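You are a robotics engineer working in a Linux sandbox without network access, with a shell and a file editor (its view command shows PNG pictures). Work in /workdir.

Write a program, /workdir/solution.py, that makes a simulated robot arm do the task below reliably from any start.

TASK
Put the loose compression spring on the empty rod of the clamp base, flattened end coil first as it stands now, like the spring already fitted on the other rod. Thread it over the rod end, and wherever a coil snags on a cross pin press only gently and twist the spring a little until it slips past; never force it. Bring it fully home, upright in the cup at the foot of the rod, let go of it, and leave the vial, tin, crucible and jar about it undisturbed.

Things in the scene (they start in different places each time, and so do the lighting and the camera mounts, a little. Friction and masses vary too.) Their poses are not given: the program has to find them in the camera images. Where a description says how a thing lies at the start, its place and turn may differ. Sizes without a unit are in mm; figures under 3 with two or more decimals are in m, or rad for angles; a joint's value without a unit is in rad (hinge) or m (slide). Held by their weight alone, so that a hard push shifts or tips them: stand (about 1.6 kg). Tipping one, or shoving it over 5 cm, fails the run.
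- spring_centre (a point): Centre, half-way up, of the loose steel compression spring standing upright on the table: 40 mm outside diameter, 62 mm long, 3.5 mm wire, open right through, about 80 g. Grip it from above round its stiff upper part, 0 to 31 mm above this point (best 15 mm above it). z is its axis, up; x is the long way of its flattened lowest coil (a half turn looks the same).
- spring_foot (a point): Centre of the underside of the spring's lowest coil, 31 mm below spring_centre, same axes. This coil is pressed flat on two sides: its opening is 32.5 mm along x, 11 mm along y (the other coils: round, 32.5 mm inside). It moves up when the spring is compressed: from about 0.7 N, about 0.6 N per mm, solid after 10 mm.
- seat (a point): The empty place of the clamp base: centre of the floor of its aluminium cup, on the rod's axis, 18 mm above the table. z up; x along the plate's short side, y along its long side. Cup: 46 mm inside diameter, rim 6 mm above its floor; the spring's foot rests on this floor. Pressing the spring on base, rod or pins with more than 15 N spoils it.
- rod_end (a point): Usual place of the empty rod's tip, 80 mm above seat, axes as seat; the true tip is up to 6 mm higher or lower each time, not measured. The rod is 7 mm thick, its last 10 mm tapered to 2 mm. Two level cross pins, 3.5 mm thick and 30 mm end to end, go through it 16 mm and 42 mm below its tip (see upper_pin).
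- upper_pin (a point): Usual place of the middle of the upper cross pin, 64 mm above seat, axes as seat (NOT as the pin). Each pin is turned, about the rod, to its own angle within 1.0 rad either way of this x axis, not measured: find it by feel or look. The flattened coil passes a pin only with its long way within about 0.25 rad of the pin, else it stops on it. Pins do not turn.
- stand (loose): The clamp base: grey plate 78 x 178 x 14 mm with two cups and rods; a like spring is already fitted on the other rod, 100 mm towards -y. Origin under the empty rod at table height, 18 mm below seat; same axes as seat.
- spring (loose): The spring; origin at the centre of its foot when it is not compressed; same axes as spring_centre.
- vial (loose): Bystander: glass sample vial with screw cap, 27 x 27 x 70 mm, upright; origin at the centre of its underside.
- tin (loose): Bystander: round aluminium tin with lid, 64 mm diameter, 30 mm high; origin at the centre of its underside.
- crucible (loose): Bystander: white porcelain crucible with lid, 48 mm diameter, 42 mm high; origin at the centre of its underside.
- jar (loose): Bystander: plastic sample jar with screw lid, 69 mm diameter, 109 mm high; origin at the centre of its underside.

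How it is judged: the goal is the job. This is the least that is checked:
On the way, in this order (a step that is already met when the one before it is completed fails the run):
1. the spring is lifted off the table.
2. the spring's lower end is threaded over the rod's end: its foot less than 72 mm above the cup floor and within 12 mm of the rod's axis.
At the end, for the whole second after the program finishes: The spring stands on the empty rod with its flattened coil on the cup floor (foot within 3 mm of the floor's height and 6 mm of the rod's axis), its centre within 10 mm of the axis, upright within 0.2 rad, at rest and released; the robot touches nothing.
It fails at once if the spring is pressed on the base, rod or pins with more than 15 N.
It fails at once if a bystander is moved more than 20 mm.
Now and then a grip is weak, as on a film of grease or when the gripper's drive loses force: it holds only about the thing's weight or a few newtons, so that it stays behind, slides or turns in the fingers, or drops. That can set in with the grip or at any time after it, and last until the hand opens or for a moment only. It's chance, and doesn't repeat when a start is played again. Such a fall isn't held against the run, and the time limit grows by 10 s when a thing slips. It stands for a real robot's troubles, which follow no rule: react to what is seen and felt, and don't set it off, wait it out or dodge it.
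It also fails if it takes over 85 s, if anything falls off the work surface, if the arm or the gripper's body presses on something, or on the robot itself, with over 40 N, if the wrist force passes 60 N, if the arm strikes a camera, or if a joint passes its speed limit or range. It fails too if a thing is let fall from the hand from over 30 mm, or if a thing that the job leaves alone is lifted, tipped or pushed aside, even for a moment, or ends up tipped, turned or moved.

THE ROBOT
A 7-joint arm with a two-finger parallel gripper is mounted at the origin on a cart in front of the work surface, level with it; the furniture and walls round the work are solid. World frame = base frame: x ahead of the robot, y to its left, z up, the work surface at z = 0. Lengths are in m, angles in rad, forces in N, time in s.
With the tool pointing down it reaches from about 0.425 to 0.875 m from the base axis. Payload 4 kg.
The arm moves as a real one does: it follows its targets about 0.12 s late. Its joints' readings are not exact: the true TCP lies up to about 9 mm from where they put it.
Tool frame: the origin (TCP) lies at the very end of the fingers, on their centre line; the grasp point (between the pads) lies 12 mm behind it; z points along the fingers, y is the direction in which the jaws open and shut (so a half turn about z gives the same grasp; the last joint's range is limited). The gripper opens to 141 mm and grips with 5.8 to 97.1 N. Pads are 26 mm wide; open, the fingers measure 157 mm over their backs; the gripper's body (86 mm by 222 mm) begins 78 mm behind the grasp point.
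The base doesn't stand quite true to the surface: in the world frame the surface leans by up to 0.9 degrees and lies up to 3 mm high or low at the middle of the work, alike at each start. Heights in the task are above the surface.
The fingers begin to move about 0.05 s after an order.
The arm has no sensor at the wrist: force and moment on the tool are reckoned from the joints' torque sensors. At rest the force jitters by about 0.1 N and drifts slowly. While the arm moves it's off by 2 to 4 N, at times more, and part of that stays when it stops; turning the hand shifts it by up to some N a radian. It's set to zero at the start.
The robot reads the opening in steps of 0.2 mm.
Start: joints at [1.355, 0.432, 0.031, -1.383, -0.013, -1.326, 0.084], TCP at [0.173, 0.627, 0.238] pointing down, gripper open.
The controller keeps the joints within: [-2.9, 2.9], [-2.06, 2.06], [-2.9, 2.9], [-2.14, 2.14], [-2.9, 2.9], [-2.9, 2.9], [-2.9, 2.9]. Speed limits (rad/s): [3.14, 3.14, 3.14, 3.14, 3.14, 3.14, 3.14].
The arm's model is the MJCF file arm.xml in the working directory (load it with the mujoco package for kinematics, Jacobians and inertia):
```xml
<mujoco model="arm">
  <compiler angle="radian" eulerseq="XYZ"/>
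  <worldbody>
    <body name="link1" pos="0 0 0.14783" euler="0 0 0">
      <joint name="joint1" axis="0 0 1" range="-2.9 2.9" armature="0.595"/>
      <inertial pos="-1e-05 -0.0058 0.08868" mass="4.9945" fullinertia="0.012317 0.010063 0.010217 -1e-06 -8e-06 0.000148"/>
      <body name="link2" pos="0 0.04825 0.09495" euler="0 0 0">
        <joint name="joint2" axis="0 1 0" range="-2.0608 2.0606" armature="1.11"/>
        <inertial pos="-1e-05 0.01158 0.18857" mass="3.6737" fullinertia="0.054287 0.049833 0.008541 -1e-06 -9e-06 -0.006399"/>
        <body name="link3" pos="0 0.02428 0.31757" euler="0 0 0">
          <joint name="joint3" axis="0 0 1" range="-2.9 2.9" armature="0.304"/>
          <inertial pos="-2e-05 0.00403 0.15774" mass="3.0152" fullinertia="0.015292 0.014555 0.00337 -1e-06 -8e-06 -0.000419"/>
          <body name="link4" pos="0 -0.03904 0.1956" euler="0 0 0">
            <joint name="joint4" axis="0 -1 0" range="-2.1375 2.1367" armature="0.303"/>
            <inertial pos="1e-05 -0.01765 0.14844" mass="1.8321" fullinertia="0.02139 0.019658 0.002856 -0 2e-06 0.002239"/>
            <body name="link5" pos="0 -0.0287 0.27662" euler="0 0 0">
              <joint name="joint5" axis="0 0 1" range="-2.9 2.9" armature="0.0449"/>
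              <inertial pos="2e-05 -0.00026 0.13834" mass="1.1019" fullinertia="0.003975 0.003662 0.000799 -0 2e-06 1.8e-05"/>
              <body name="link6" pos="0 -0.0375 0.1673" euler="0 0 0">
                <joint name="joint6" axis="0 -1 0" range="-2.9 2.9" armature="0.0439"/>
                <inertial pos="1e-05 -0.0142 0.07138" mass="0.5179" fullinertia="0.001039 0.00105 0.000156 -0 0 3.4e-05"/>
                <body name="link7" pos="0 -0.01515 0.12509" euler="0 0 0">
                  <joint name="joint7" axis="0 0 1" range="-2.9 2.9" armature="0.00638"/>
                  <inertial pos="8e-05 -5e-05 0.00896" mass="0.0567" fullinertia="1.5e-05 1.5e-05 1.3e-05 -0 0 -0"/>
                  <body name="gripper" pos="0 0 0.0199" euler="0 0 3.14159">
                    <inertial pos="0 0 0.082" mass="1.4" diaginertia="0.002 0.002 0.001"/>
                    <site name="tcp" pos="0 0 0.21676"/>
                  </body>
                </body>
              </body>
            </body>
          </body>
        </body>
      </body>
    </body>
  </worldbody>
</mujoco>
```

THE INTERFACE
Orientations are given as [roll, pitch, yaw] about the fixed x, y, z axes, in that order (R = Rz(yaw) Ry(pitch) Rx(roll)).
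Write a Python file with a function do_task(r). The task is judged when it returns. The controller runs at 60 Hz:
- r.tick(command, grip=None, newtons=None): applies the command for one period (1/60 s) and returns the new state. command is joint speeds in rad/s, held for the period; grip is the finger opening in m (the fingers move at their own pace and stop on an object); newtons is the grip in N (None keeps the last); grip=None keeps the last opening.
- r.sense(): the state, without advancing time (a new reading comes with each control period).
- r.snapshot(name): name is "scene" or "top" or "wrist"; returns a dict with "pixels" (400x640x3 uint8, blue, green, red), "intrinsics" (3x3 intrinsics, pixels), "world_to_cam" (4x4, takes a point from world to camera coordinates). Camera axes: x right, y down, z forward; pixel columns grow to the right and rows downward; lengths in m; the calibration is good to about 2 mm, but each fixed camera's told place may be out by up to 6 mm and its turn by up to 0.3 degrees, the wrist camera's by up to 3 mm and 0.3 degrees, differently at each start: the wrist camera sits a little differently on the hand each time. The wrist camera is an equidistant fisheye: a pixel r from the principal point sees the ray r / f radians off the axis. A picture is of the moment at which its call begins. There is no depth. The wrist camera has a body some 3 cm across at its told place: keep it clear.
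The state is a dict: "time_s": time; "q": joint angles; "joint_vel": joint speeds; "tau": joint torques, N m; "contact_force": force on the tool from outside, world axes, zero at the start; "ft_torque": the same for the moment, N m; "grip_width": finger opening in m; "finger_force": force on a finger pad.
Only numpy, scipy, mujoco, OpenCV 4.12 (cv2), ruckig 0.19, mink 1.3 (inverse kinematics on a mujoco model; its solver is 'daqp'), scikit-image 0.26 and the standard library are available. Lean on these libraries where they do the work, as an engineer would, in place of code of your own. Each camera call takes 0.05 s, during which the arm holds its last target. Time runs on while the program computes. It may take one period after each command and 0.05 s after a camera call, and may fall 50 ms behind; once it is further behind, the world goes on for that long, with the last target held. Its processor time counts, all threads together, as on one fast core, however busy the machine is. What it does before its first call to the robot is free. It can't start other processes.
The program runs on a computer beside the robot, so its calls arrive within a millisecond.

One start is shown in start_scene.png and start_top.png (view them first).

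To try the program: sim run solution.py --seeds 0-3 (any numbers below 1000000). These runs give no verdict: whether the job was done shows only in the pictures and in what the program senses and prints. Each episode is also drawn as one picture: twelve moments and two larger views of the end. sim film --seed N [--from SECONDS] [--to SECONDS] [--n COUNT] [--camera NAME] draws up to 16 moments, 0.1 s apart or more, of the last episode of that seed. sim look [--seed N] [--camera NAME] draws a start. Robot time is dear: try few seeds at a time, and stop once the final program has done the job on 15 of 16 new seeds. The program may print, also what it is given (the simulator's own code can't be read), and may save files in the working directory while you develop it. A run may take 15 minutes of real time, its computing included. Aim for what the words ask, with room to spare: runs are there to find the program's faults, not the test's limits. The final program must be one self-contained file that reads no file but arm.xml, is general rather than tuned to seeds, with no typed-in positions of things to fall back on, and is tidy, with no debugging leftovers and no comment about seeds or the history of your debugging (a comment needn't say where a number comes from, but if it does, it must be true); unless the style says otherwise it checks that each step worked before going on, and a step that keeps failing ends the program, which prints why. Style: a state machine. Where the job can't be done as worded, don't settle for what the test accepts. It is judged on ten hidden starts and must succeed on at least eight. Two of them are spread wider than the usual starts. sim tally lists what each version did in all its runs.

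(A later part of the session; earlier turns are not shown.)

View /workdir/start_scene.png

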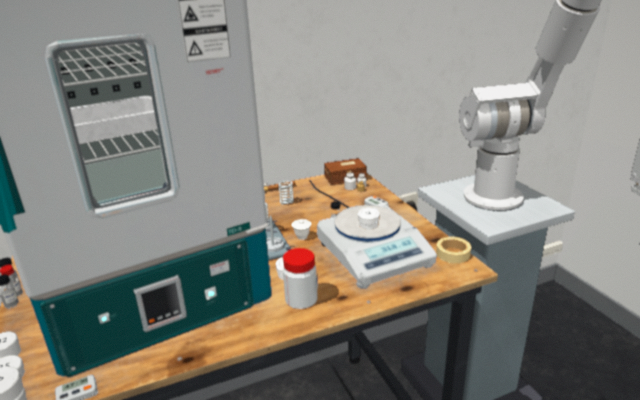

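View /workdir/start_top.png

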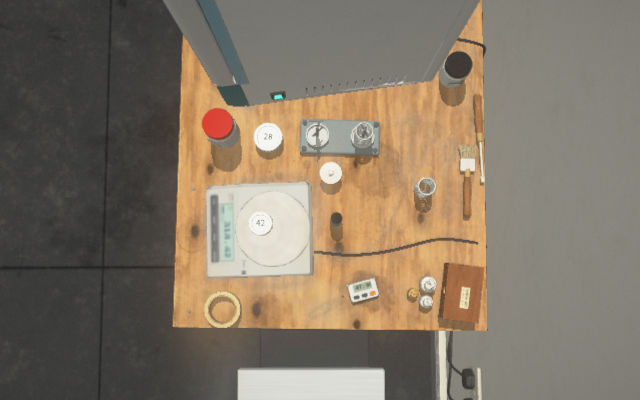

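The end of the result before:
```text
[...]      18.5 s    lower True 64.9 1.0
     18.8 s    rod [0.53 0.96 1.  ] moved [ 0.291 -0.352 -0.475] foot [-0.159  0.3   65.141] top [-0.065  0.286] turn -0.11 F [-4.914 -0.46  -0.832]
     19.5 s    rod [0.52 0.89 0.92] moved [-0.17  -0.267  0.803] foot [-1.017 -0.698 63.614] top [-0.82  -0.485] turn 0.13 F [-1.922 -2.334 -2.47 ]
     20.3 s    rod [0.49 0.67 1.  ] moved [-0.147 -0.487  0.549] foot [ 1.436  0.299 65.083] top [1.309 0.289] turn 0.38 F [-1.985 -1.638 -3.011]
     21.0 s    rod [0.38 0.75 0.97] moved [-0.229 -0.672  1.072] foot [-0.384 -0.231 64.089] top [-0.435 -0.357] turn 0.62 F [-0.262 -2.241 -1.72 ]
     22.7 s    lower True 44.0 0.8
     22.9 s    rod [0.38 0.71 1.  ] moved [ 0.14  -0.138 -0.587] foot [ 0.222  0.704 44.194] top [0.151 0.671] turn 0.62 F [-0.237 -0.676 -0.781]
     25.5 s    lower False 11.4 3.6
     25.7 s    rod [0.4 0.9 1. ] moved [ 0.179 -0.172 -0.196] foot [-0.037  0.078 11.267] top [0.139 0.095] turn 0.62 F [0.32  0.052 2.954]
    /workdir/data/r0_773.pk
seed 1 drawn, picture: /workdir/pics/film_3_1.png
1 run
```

View /workdir/pics/film_3_1.png

```bash
cd /workdir; cat > t5.py <<'E'
exec(open('solution.py').read())
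import pickle,sys,glob
np.set_printoptions(precision=2,suppress=True,linewidth=190)
sh,log=pickle.load(open(sys.argv[1],'rb'));K=Kinematics()
t0,t1,st=float(sys.argv[2]),float(sys.argv[3]),int(sys.argv[4])
for i,(q,s) in enumerate(log):
    if t0<s['time_s']<t1 and i%st==0:
        a=K.tool(s['q'])[:3,3]*1e3;b=K.tool(log[i-7][0])[:3,3]*1e3
        print(f"{s['time_s']:.2f}",b,a-b,(s['q']-log[i-7][0])*1e3,s['contact_force'],round(s['grip_width']*1e3,1),round(s['finger_force'],1))
E
python t5.py data/r0_773.pk 14 26.5 6; cat > t6.py <<'E'
import pickle,sys,cv2,numpy as np
sh,log=pickle.load(open(sys.argv[1],'rb'))
im=[]
for s in sh:
  if s['n']=='wrist':
    a=cv2.resize(s['pixels'][190:295,245:355],None,fx=3,fy=3,interpolation=cv2.INTER_CUBIC);cv2.putText(a,f"{s['s']['time_s']:.1f}",(2,14),0,.5,(0,0,255));im.append(a)
while len(im)%6:im.append(im[0]*0)
cv2.imwrite('m.png',np.vstack([np.hstack(im[i:i+6]) for i in range(0,len(im),6)]))
E
python t6.py data/r0_773.pk
```

View /workdir/m.png

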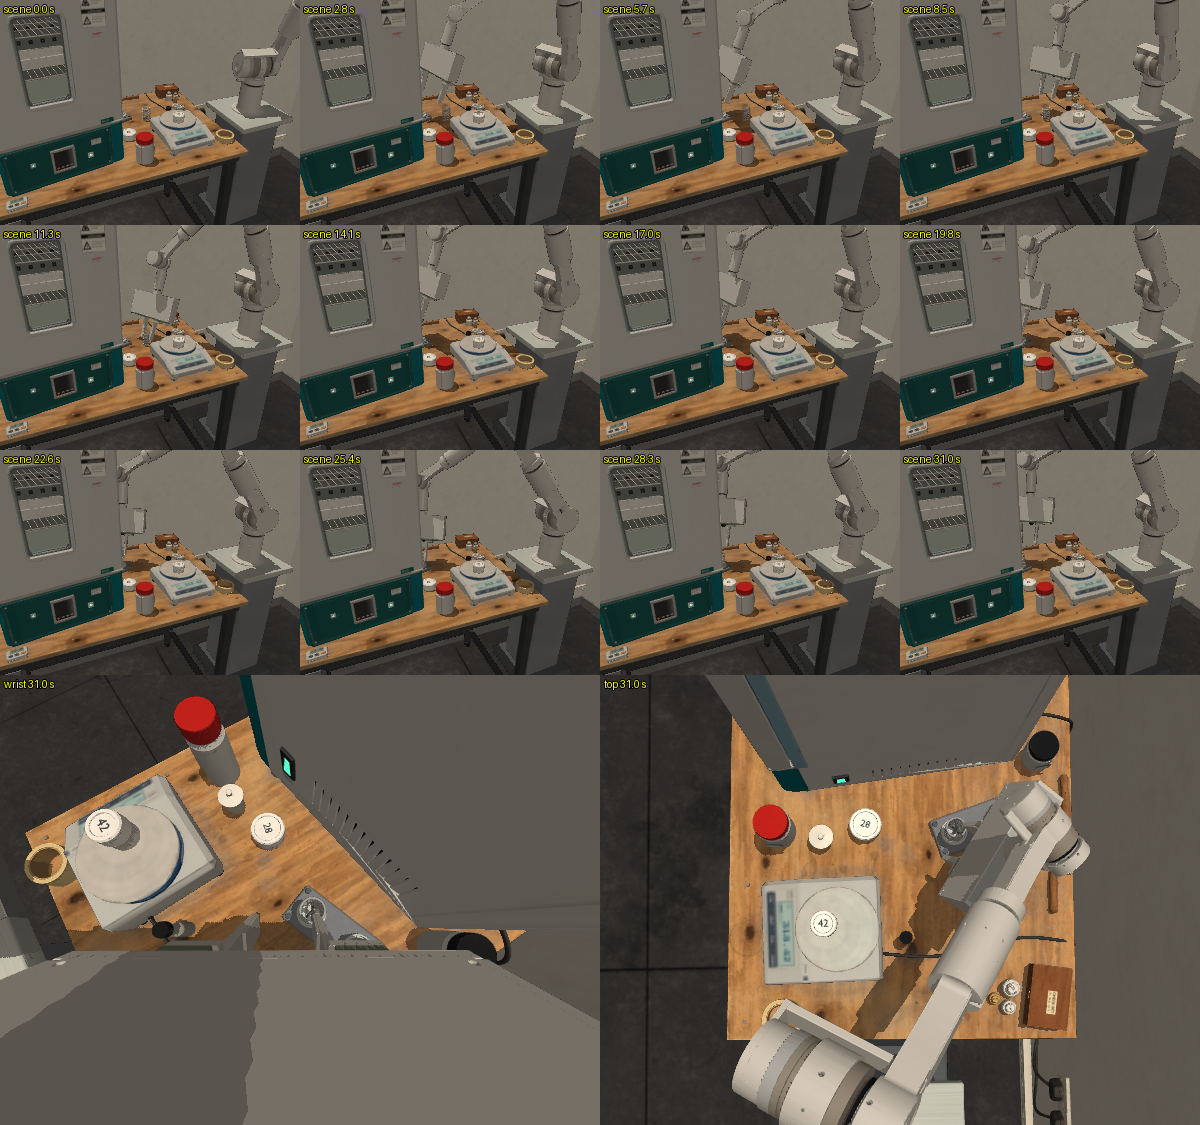

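```text
14.15 [ 644.8  -143.19  145.06] [ 0.81  0.29 -0.56] [-0.09  2.29  0.9   2.41 -0.99 -1.24  2.78] [-3.72  0.76 -3.1 ] 38.8 15.0
14.25 [ 644.8  -143.19  145.  ] [ 1.35  2.62 -0.51] [ 3.54  2.25  0.92  2.5  -1.08 -1.31  2.79] [-3.27  0.59 -2.42] 38.8 15.0
14.35 [ 644.76 -143.17  144.14] [ 1.99  5.3  -0.05] [ 7.6   1.91  1.15  3.34 -2.2  -2.47  1.04] [-4.36  1.28 -2.48] 38.8 15.0
14.45 [ 644.66 -143.11  141.88] [2.96 3.62 0.83] [ 5.9   1.55  0.98  4.37 -1.85 -0.4  -0.04] [-4.48  0.54 -2.4 ] 38.8 15.0
14.55 [ 644.5  -143.03  138.35] [1.48 1.5  0.13] [ 2.68  1.2   0.5   2.12 -1.05  0.28 -0.33] [-4.27  0.96 -2.81] 38.8 15.0
14.65 [ 644.33 -142.94  134.51] [-0.16 -0.51 -0.55] [-0.29  0.82 -0.09 -0.11 -0.66  0.5  -0.12] [-3.92  1.02 -2.36] 38.8 15.0
14.75 [ 644.2  -142.87  131.54] [-1.08 -1.75 -0.83] [-2.09  0.51 -0.56 -1.31 -0.29  0.61  0.02] [-3.47  0.56 -2.32] 38.8 15.0
14.85 [ 644.13 -142.83  129.97] [-1.25 -2.1  -0.87] [-2.95  0.32 -0.37 -1.69  0.14  0.8  -0.13] [-3.73  0.98 -2.09] 38.8 15.0
14.95 [ 644.11 -142.82  129.64] [-0.97 -1.67 -0.86] [-2.72  0.32 -0.01 -1.68  0.77  1.14 -0.65] [-3.96  1.03 -1.96] 38.8 15.0
15.05 [ 644.11 -142.82  129.64] [-0.86 -1.4  -0.88] [-2.63  0.33  0.24 -1.69  1.06  1.21 -0.88] [-4.18  0.78 -2.13] 38.8 15.0
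15.20 [ 644.11 -142.82  129.64] [-0.76 -1.09 -0.86] [-2.15  0.31  0.25 -1.66  1.07  1.22 -0.88] [-3.77  0.39 -2.01] 38.8 15.0
15.30 [ 644.11 -142.82  129.64] [-0.65 -0.6  -0.85] [-1.38  0.31  0.24 -1.66  1.07  1.23 -0.88] [-4.15  0.53 -2.4 ] 38.8 15.0
15.40 [ 644.11 -142.82  129.37] [-0.53 -0.07 -0.59] [-0.48  0.03  0.2  -1.39  0.63  0.77 -0.39] [-3.85  0.5  -2.12] 38.8 15.0
15.50 [ 644.09 -142.82  128.37] [-0.32  0.28 -0.29] [ 0.19  0.06  0.06 -0.48  0.01 -0.29 -0.35] [-3.65 -0.05 -2.39] 38.8 15.0
15.60 [ 644.06 -142.81  126.89] [0.5  0.19 0.37] [ 0.63  0.06 -0.2   0.89 -0.12 -0.15 -0.13] [-4.15 -0.38 -2.63] 38.8 15.0
15.70 [ 644.03 -142.8   125.39] [1.14 0.32 0.75] [ 1.07  0.11 -0.22  1.72  0.02  0.2  -0.14] [-4.39 -0.55 -2.42] 38.8 15.0
15.80 [ 644.   -142.79  123.89] [0.81 0.92 0.28] [ 1.53  0.25  0.03  0.94  0.22  0.15 -0.23] [-4.57  0.14 -2.83] 38.8 15.0
15.90 [ 643.97 -142.78  122.39] [ 0.4   1.17 -0.14] [ 1.61  0.31  0.18  0.11  0.38  0.24 -0.32] [-5.19  0.36 -3.16] 38.8 15.0
16.00 [ 643.94 -142.77  120.89] [ 0.04  0.69 -0.36] [ 0.91  0.32  0.11 -0.4   0.39  0.39 -0.39] [-5.52 -0.19 -2.54] 38.8 15.0
16.10 [ 643.92 -142.76  119.39] [-0.19  0.11 -0.42] [ 0.08  0.3   0.03 -0.6   0.4   0.47 -0.43] [-5.5  -0.59 -1.84] 38.8 15.0
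16.20 [ 643.89 -142.76  117.92] [-0.31 -0.28 -0.34] [-0.5   0.19  0.   -0.56  0.23  0.29 -0.23] [-5.8  -0.59 -2.01] 38.8 15.0
16.30 [ 643.87 -142.75  116.95] [-0.32 -0.44 -0.23] [-0.76  0.09  0.01 -0.42  0.07  0.1  -0.05] [-5.65 -0.17 -2.02] 38.8 15.0
16.40 [ 643.86 -142.75  116.69] [-0.24 -0.46 -0.22] [-0.79  0.13  0.03 -0.35  0.22  0.22 -0.21] [-5.56 -0.58 -1.96] 38.8 15.0
16.50 [ 643.86 -142.75  116.69] [-0.19 -0.44 -0.23] [-0.79  0.15  0.06 -0.35  0.36  0.33 -0.36] [-5.6  -0.48 -1.83] 38.8 15.0
16.65 [ 643.86 -142.75  116.69] [-0.19 -0.44 -0.23] [-0.79  0.15  0.06 -0.35  0.35  0.33 -0.36] [-5.58 -0.4  -1.76] 38.8 15.0
16.75 [ 643.86 -142.75  116.69] [-0.19 -0.43 -0.22] [-0.79  0.15  0.06 -0.34  0.35  0.32 -0.35] [-5.77 -0.42 -1.64] 38.8 15.0
16.85 [ 643.86 -142.74  116.3 ] [ 0.07 -0.49 -0.05] [-0.71  0.17 -0.01  0.01  0.41  0.49 -0.48] [-5.62 -0.14 -1.54] 38.8 15.0
16.95 [ 643.83 -142.73  115.19] [ 0.02 -0.46 -0.07] [-0.47  0.21 -0.21  0.    0.33  0.39 -0.37] [-6.03 -0.38 -1.79] 38.8 15.0
17.05 [ 643.8  -142.71  113.69] [ 0.   -0.   -0.14] [-0.12  0.19  0.09 -0.05  0.19  0.12 -0.16] [-5.58 -0.4  -1.3 ] 38.8 15.0
17.15 [ 643.77 -142.69  112.19] [ 0.    0.24 -0.21] [ 0.2   0.23  0.15 -0.14  0.16  0.13 -0.16] [-5.6   0.04 -1.33] 38.8 15.0
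17.25 [ 643.74 -142.67  110.69] [ 0.04  0.44 -0.23] [ 0.54  0.24  0.12 -0.19  0.21  0.21 -0.22] [-5.56  0.29 -1.33] 38.8 15.0
17.35 [ 643.71 -142.65  109.19] [ 0.1   0.63 -0.23] [ 0.88  0.25  0.07 -0.21  0.27  0.28 -0.29] [-5.09  0.01 -1.93] 38.8 15.0
17.45 [ 643.68 -142.63  107.69] [ 0.15  0.78 -0.23] [ 1.07  0.25  0.1  -0.21  0.37  0.31 -0.35] [-5.04  0.31 -1.47] 38.8 15.0
17.55 [ 643.65 -142.61  106.2 ] [ 0.09  0.48 -0.23] [ 0.7   0.26  0.04 -0.22  0.36  0.38 -0.39] [-5.03  0.08 -1.58] 38.8 15.0
17.65 [ 643.62 -142.59  104.7 ] [ 0.01  0.11 -0.23] [ 0.18  0.27 -0.01 -0.23  0.37  0.42 -0.41] [-5.02  0.01 -1.7 ] 38.8 15.0
17.75 [ 643.59 -142.57  103.2 ] [-0.04 -0.15 -0.23] [-0.23  0.27 -0.01 -0.23  0.38  0.42 -0.43] [-4.71  0.76 -1.71] 38.8 15.0
17.85 [ 643.56 -142.55  101.7 ] [-0.07 -0.27 -0.24] [-0.45  0.28  0.01 -0.22  0.4   0.42 -0.44] [-4.46  1.24 -1.22] 38.8 15.0
17.95 [ 643.53 -142.53  100.2 ] [-0.07 -0.28 -0.24] [-0.49  0.29  0.04 -0.22  0.42  0.41 -0.44] [-4.89  1.08 -1.28] 38.8 15.0
18.05 [ 643.5  -142.51   98.7 ] [-0.06 -0.23 -0.24] [-0.44  0.29  0.06 -0.21  0.42  0.4  -0.44] [-5.    0.99 -1.43] 38.8 15.0
18.15 [ 643.47 -142.49   97.2 ] [-0.04 -0.16 -0.25] [-0.34  0.3   0.06 -0.21  0.42  0.4  -0.45] [-4.64  0.38 -1.15] 38.8 15.0
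18.25 [ 643.44 -142.47   95.7 ] [-0.03 -0.1  -0.25] [-0.24  0.3   0.06 -0.21  0.43  0.4  -0.45] [-4.39 -0.15 -0.85] 38.8 15.0
18.35 [ 643.41 -142.45   94.2 ] [-0.03 -0.05 -0.23] [-0.16  0.27  0.06 -0.19  0.36  0.34 -0.37] [-4.55 -0.3  -0.7 ] 38.8 15.0
18.45 [ 643.39 -142.43   92.93] [-0.05 -0.01 -0.12] [-0.07  0.13  0.03 -0.1   0.09  0.08 -0.09] [-5.26 -0.31 -0.84] 38.8 15.0
18.55 [ 643.38 -142.43   92.37] [-0.04 -0.   -0.09] [-0.03  0.1   0.02 -0.08  0.07  0.07 -0.07] [-5.08 -0.31 -0.9 ] 38.8 15.0
18.65 [ 643.38 -142.43   92.33] [ 0.02 -0.02 -0.14] [-0.05  0.18  0.02 -0.11  0.29  0.29 -0.31] [-4.98 -0.32 -0.89] 38.8 15.0
18.75 [ 643.38 -142.43   92.33] [ 0.03 -0.02 -0.13] [-0.04  0.18  0.02 -0.11  0.32  0.32 -0.34] [-4.91 -0.46 -0.83] 38.8 15.0
18.90 [ 643.38 -142.43   92.33] [ 0.04 -0.03 -0.13] [-0.16  0.17  0.05 -0.11  0.51  0.31 -1.51] [-4.86 -0.47 -0.73] 38.8 15.0
19.00 [ 643.39 -142.4    92.32] [-1.17  0.29 -1.24] [ -2.78   1.21   0.72  -0.85   3.83  -2.94 -16.44] [-4.78 -0.64 -1.02] 38.8 15.0
19.10 [ 643.47 -142.18   92.21] [-2.45  0.86 -2.28] [ -3.08   2.15   0.89  -1.62   3.33  -5.47 -19.35] [-3.83 -1.   -1.75] 38.8 15.0
19.20 [ 643.58 -141.82   92.02] [-3.11 -1.   -2.58] [ 0.71  0.47 -0.07 -4.93 -6.15  2.9   0.17] [-3.26 -1.81 -0.76] 38.8 15.0
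19.30 [ 643.63 -141.58   91.89] [-2.97 -2.34 -2.5 ] [-0.42 -1.65 -0.18 -8.95 -2.67  9.98 10.09] [-2.13 -0.13 -2.13] 38.8 15.0
19.40 [ 643.63 -141.54   91.87] [-2.74 -2.65 -2.12] [-3.8  -0.26  0.23 -5.74 -0.19  4.24  0.64] [-1.36 -0.55 -2.54] 38.8 15.0
19.50 [ 643.63 -141.54   91.87] [-1.54 -1.89 -0.89] [-2.06  0.42  0.18 -0.9  -3.86 -0.14 -4.  ] [-2.06 -1.75 -1.65] 38.8 15.0
19.65 [ 643.63 -141.54   91.87] [0.97 1.45 0.68] [ 1.79  0.47  0.15  2.68 -0.62 -2.67 -4.5 ] [-2.64 -1.82 -1.94] 38.8 15.0
19.75 [ 643.63 -141.54   91.88] [1.65 3.45 1.13] [  2.32   1.59   0.36   5.5    1.89  -7.91 -12.8 ] [-3.34 -2.31 -2.6 ] 38.8 15.0
19.85 [ 643.58 -141.41   92.03] [1.65 3.58 1.29] [  1.23   3.24   0.18   8.58   1.98 -13.14 -19.1 ] [-2.76 -2.86 -2.84] 38.8 15.0
19.95 [ 643.44 -141.12   92.37] [1.76 3.25 1.05] [ 4.54  1.25 -0.42  4.63 -0.01 -4.79 -0.38] [-1.92 -2.15 -2.21] 38.8 15.0
20.05 [ 643.3  -140.9    92.65] [1.68 1.3  0.8 ] [ 4.82 -1.88 -0.86 -1.28  0.4   5.97 12.88] [-1.93 -1.9  -2.84] 38.8 15.0
20.15 [ 643.27 -140.87   92.7 ] [ 0.74 -2.37  0.75] [-1.75 -0.3  -1.2   1.08  0.52  1.82  3.28] [-3.67 -3.38 -2.81] 38.8 15.0
20.25 [ 643.27 -140.87   92.7 ] [ 1.2  -0.53  0.81] [-1.25  0.82 -0.13  3.13  1.42 -1.89 -3.36] [-1.99 -1.6  -2.96] 38.8 15.0
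20.40 [ 643.27 -140.87   92.7 ] [1.34 2.84 0.81] [ 2.59  0.91  0.37  3.32  1.47 -4.22 -5.63] [-1.76 -1.35 -3.54] 38.8 15.0
20.50 [ 643.27 -140.86   92.7 ] [2.   4.81 0.81] [  3.97   2.41   1.19   5.94   1.6   -7.83 -15.63] [-0.83 -1.27 -3.25] 38.8 15.0
20.60 [ 643.18 -140.73   92.82] [1.91 4.77 0.94] [  2.54   4.16   1.05   8.81   2.22 -12.75 -18.76] [-1.27 -2.49 -1.98] 38.8 15.0
20.70 [ 642.97 -140.49   93.08] [2.27 4.35 0.62] [ 5.13  0.88  0.47  2.58  3.1  -1.58 -0.06] [-0.54 -2.82 -0.54] 38.8 15.0
20.80 [ 642.8  -140.35   93.25] [2.21 2.69 0.32] [ 4.37 -2.09  0.01 -3.19  5.07  7.43  9.62] [-0.42 -2.91 -0.87] 38.8 15.0
20.90 [ 642.79 -140.33   93.27] [0.87 0.33 0.37] [-0.71  0.25  0.22  0.89  2.85 -0.36 -1.36] [-0.52 -2.68 -2.35] 38.8 15.0
21.00 [ 642.79 -140.33   93.27] [-0.29 -1.27  0.35] [-3.23  1.11  0.13  2.49  0.33 -4.15 -6.18] [-0.46 -2.49 -1.75] 38.8 15.0
21.15 [ 642.79 -140.33   93.27] [-0.24  0.84  0.35] [-0.2   1.17  0.25  2.64 -0.41 -5.32 -6.59] [-0.14 -2.75 -2.44] 38.8 15.0
21.25 [ 642.79 -140.33   93.21] [0.09 2.43 0.39] [ 2.35  1.1   0.25  2.69 -0.6  -5.4  -6.03] [ 0.22 -2.56 -2.4 ] 38.8 15.0
21.35 [ 642.77 -140.34   92.59] [0.71 3.5  0.89] [ 3.91  0.54  0.74  3.27 -1.05 -5.32 -3.95] [ 0.15 -1.4  -1.65] 38.8 15.0
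21.45 [ 642.75 -140.36   91.27] [1.46 1.52 1.1 ] [ 2.71  0.39  0.54  4.09 -2.3  -2.58 -2.  ] [ 0.19 -1.82 -1.23] 38.8 15.0
21.55 [ 642.71 -140.39   89.77] [0.79 0.33 0.48] [ 0.93  0.35  0.42  2.32 -1.7  -1.   -0.08] [ 0.38 -1.02 -1.04] 38.8 15.0
21.65 [ 642.68 -140.41   88.27] [-0.14 -0.48 -0.29] [-0.76  0.41  0.3   0.14 -0.6   0.07  0.69] [ 0.01 -1.35 -1.17] 38.8 15.0
21.75 [ 642.65 -140.44   86.77] [-0.7  -0.91 -0.71] [-1.72  0.41  0.19 -1.18  0.22  0.63  0.34] [-0.08 -1.28 -1.21] 38.8 15.0
21.85 [ 642.61 -140.46   85.27] [-0.84 -1.   -0.81] [-1.97  0.35  0.08 -1.64  0.68  0.85 -0.04] [ 0.19 -0.8  -0.92] 38.8 15.0
21.95 [ 642.58 -140.48   83.77] [-0.77 -0.93 -0.73] [-1.81  0.29 -0.02 -1.6   0.87  0.85 -0.3 ] [-0.34 -1.26 -1.34] 38.8 15.0
22.05 [ 642.55 -140.51   82.27] [-0.66 -0.95 -0.61] [-1.67  0.26 -0.15 -1.34  0.8   0.79 -0.44] [-0.16 -1.35 -1.57] 38.8 15.0
22.15 [ 642.52 -140.53   80.77] [-0.55 -0.98 -0.49] [-1.52  0.25 -0.27 -1.04  0.68  0.69 -0.49] [-0.24 -1.15 -1.35] 38.8 15.0
22.25 [ 642.48 -140.55   79.27] [-0.46 -1.   -0.39] [-1.37  0.26 -0.39 -0.78  0.57  0.59 -0.49] [-0.04 -1.37 -1.26] 38.8 15.0
22.35 [ 642.45 -140.58   77.77] [-0.39 -1.   -0.32] [-1.17  0.27 -0.53 -0.58  0.43  0.53 -0.47] [-0.13 -1.38 -1.  ] 38.8 15.0
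22.45 [ 642.42 -140.6    76.27] [-0.27 -0.67 -0.27] [-0.54  0.27 -0.63 -0.43  0.39  0.45 -0.44] [-0.38 -1.29 -1.33] 38.8 15.0
22.55 [ 642.39 -140.63   74.78] [-0.18 -0.34 -0.17] [ 0.11  0.21 -0.76 -0.29  0.26  0.29 -0.29] [-0.36 -1.17 -0.97] 38.8 15.0
22.65 [ 642.36 -140.64   73.69] [-0.06  0.13 -0.09] [ 0.52  0.1  -0.37 -0.16  0.07  0.09 -0.1 ] [-0.73 -0.83 -0.89] 38.8 15.0
22.75 [ 642.35 -140.65   73.34] [ 0.1   0.59 -0.13] [ 0.76  0.13  0.12 -0.12  0.16  0.12 -0.15] [-0.32 -0.65 -0.95] 38.8 15.0
22.85 [ 642.35 -140.65   73.33] [ 0.17  0.66 -0.18] [ 0.75  0.17  0.3  -0.13  0.2   0.28 -0.26] [-0.21 -0.89 -0.92] 38.8 15.0
23.00 [ 642.35 -140.65   73.33] [ 0.18  0.68 -0.18] [ 0.75  0.16  0.34 -0.12  0.19  0.28 -0.27] [-0.35 -0.75 -0.74] 38.8 15.0
23.10 [ 642.35 -140.65   73.33] [ 0.18  0.69 -0.18] [ 0.75  0.16  0.34 -0.12  0.2   0.28 -0.26] [-0.28 -0.67 -0.69] 38.8 15.0
23.20 [ 642.35 -140.64   73.06] [ 0.28  0.63 -0.06] [ 0.77  0.07  0.3   0.04  0.13  0.29 -0.33] [ 0.13 -0.45 -0.42] 38.8 15.0
23.30 [ 642.34 -140.63   72.06] [ 0.2   0.66 -0.19] [ 0.85  0.2   0.21 -0.12  0.23  0.36 -0.29] [ 0.09 -0.53 -0.43] 38.8 15.0
23.40 [ 642.31 -140.61   70.58] [ 0.1   0.64 -0.17] [ 0.88  0.18  0.09 -0.14  0.16  0.15 -0.13] [ 0.12 -0.81 -0.92] 38.8 15.0
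23.50 [ 642.29 -140.59   69.08] [-0.03  0.2  -0.19] [ 0.39  0.22 -0.09 -0.15  0.07  0.15 -0.11] [-0.07 -0.23 -0.63] 38.8 15.0
23.60 [ 642.27 -140.57   67.58] [-0.09 -0.17 -0.21] [-0.22  0.24 -0.04 -0.14  0.05  0.21 -0.15] [ 0.2  -0.17 -0.91] 38.8 15.0
23.70 [ 642.25 -140.55   66.09] [-0.07 -0.23 -0.23] [-0.54  0.26  0.18 -0.14  0.17  0.23 -0.2 ] [ 0.7  -0.08 -1.16] 38.8 15.0
23.80 [ 642.23 -140.53   64.59] [-0.08 -0.34 -0.23] [-0.69  0.26  0.17 -0.14  0.19  0.28 -0.25] [ 0.53 -0.5  -1.25] 38.8 15.0
23.90 [ 642.21 -140.51   63.09] [-0.07 -0.35 -0.22] [-0.66  0.26  0.11 -0.14  0.22  0.3  -0.28] [ 0.72 -0.69 -1.39] 38.8 15.0
24.00 [ 642.19 -140.49   61.59] [-0.06 -0.3  -0.23] [-0.53  0.27  0.07 -0.14  0.24  0.32 -0.3 ] [ 0.66 -0.1  -1.49] 38.8 15.0
24.10 [ 642.16 -140.47   60.09] [-0.04 -0.23 -0.23] [-0.4   0.27  0.04 -0.15  0.24  0.33 -0.31] [-0.07 -1.13 -1.88] 38.8 15.0
24.20 [ 642.14 -140.45   58.59] [-0.03 -0.16 -0.23] [-0.27  0.28  0.02 -0.15  0.24  0.34 -0.31] [ 0.04 -0.5  -1.41] 38.8 15.0
24.30 [ 642.12 -140.43   57.09] [-0.02 -0.08 -0.24] [-0.13  0.29  0.01 -0.15  0.25  0.34 -0.31] [-0.18 -0.52 -1.24] 38.8 15.0
24.40 [ 642.1  -140.41   55.59] [ 0.    0.01 -0.24] [ 0.01  0.29  0.01 -0.15  0.24  0.34 -0.31] [-0.36 -0.06 -1.79] 38.8 15.0
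24.50 [ 642.08 -140.39   54.09] [ 0.02  0.1  -0.24] [ 0.1   0.29  0.04 -0.15  0.27  0.33 -0.31] [-0.31  0.08 -1.86] 38.8 15.0
24.60 [ 642.06 -140.37   52.59] [-0.01 -0.01 -0.25] [-0.02  0.3   0.01 -0.16  0.23  0.35 -0.31] [-0.06 -0.27 -1.87] 38.8 15.0
24.70 [ 642.04 -140.35   51.09] [-0.02 -0.06 -0.25] [-0.08  0.3   0.   -0.15  0.23  0.35 -0.31] [-0.05  0.25 -1.56] 38.8 15.0
24.80 [ 642.01 -140.33   49.59] [-0.02 -0.05 -0.25] [-0.09  0.3   0.02 -0.15  0.24  0.34 -0.31] [-0.33  0.04 -1.52] 38.8 15.0
24.90 [ 641.99 -140.31   48.09] [-0.01 -0.03 -0.25] [-0.07  0.31  0.02 -0.15  0.25  0.34 -0.32] [ 0.08 -0.43 -1.45] 38.8 15.0
25.00 [ 641.97 -140.29   46.59] [-0.01 -0.   -0.25] [-0.04  0.31  0.03 -0.15  0.25  0.33 -0.32] [ 0.33 -0.36 -1.6 ] 38.8 15.0
25.10 [ 641.95 -140.27   45.09] [ 0.1  -0.03 -0.01] [-0.05  0.1  -0.09  0.07  0.38  0.09 -0.32] [ 0.41 -0.23 -0.18] 38.8 15.0
25.20 [ 641.93 -140.25   43.59] [ 0.16 -0.04  0.1 ] [-0.04 -0.02 -0.12  0.16  0.4   0.03 -0.31] [ 0.02 -0.08  1.34] 38.8 15.0
25.30 [ 641.91 -140.23   42.09] [ 0.16 -0.05  0.12] [-0.04 -0.04 -0.12  0.16  0.37  0.04 -0.28] [0.06 0.17 2.12] 38.8 15.0
25.40 [ 641.89 -140.22   40.73] [ 0.16 -0.05  0.18] [-0.03 -0.14 -0.09  0.2   0.22 -0.02 -0.1 ] [-0.28 -0.02  2.58] 38.8 15.0
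25.50 [ 641.88 -140.21   40.03] [ 0.15 -0.06  0.13] [-0.02 -0.11 -0.04  0.17  0.11  0.07  0.02] [-0.08 -0.04  2.74] 38.8 15.0
25.60 [ 641.88 -140.21   40.29] [ 0.14 -0.05 -0.2 ] [-0.05  0.29  0.03 -0.04  0.39  0.55 -0.34] [0.07 0.08 3.13] 38.8 15.0
25.70 [ 641.88 -140.21   40.29] [ 0.12 -0.05 -0.26] [-0.05  0.33  0.07 -0.11  0.39  0.66 -0.35] [ 0.39 -0.08  3.01] 38.8 15.0
25.85 [ 641.88 -140.21   40.29] [ 0.11 -0.04 -0.29] [-0.06  0.35  0.09 -0.16  0.41  0.7  -0.39] [ 0.72 -0.08  2.98] 38.8 15.0
25.95 [ 641.88 -140.21   40.31] [ 0.1  -0.04 -0.32] [-0.06  0.38  0.09 -0.18  0.42  0.74 -0.41] [ 0.66 -0.07  3.16] 38.8 15.0
26.05 [ 641.89 -140.22   40.65] [ 0.09 -0.03 -0.66] [-0.04  0.85  0.14 -0.26  0.6   1.08 -0.7 ] [ 0.74 -0.2   3.05] 38.8 15.0
26.15 [ 641.92 -140.26   41.56] [ 0.06  0.01 -1.56] [-0.    2.08  0.26 -0.49  1.04  1.96 -0.38] [ 0.8  -0.15  2.76] 38.8 15.0
26.25 [ 641.97 -140.32   42.98] [-0.64  0.38 -2.83] [ 0.06  3.79  0.5  -0.89  0.79  1.42  0.02] [ 1.55 -0.08  1.89] 38.8 15.0
26.35 [ 642.02 -140.38   44.57] [-1.28  0.71 -2.42] [ 0.16  2.88  0.69 -1.34 -0.43 -0.02  0.21] [ 1.55 -0.36  1.05] 38.8 15.0
26.45 [ 642.06 -140.43   45.85] [-1.48  0.92 -1.33] [ 0.21  0.92  0.85 -1.8  -1.15 -0.87  0.34] [ 0.58 -0.88 -0.44] 38.8 15.0
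```

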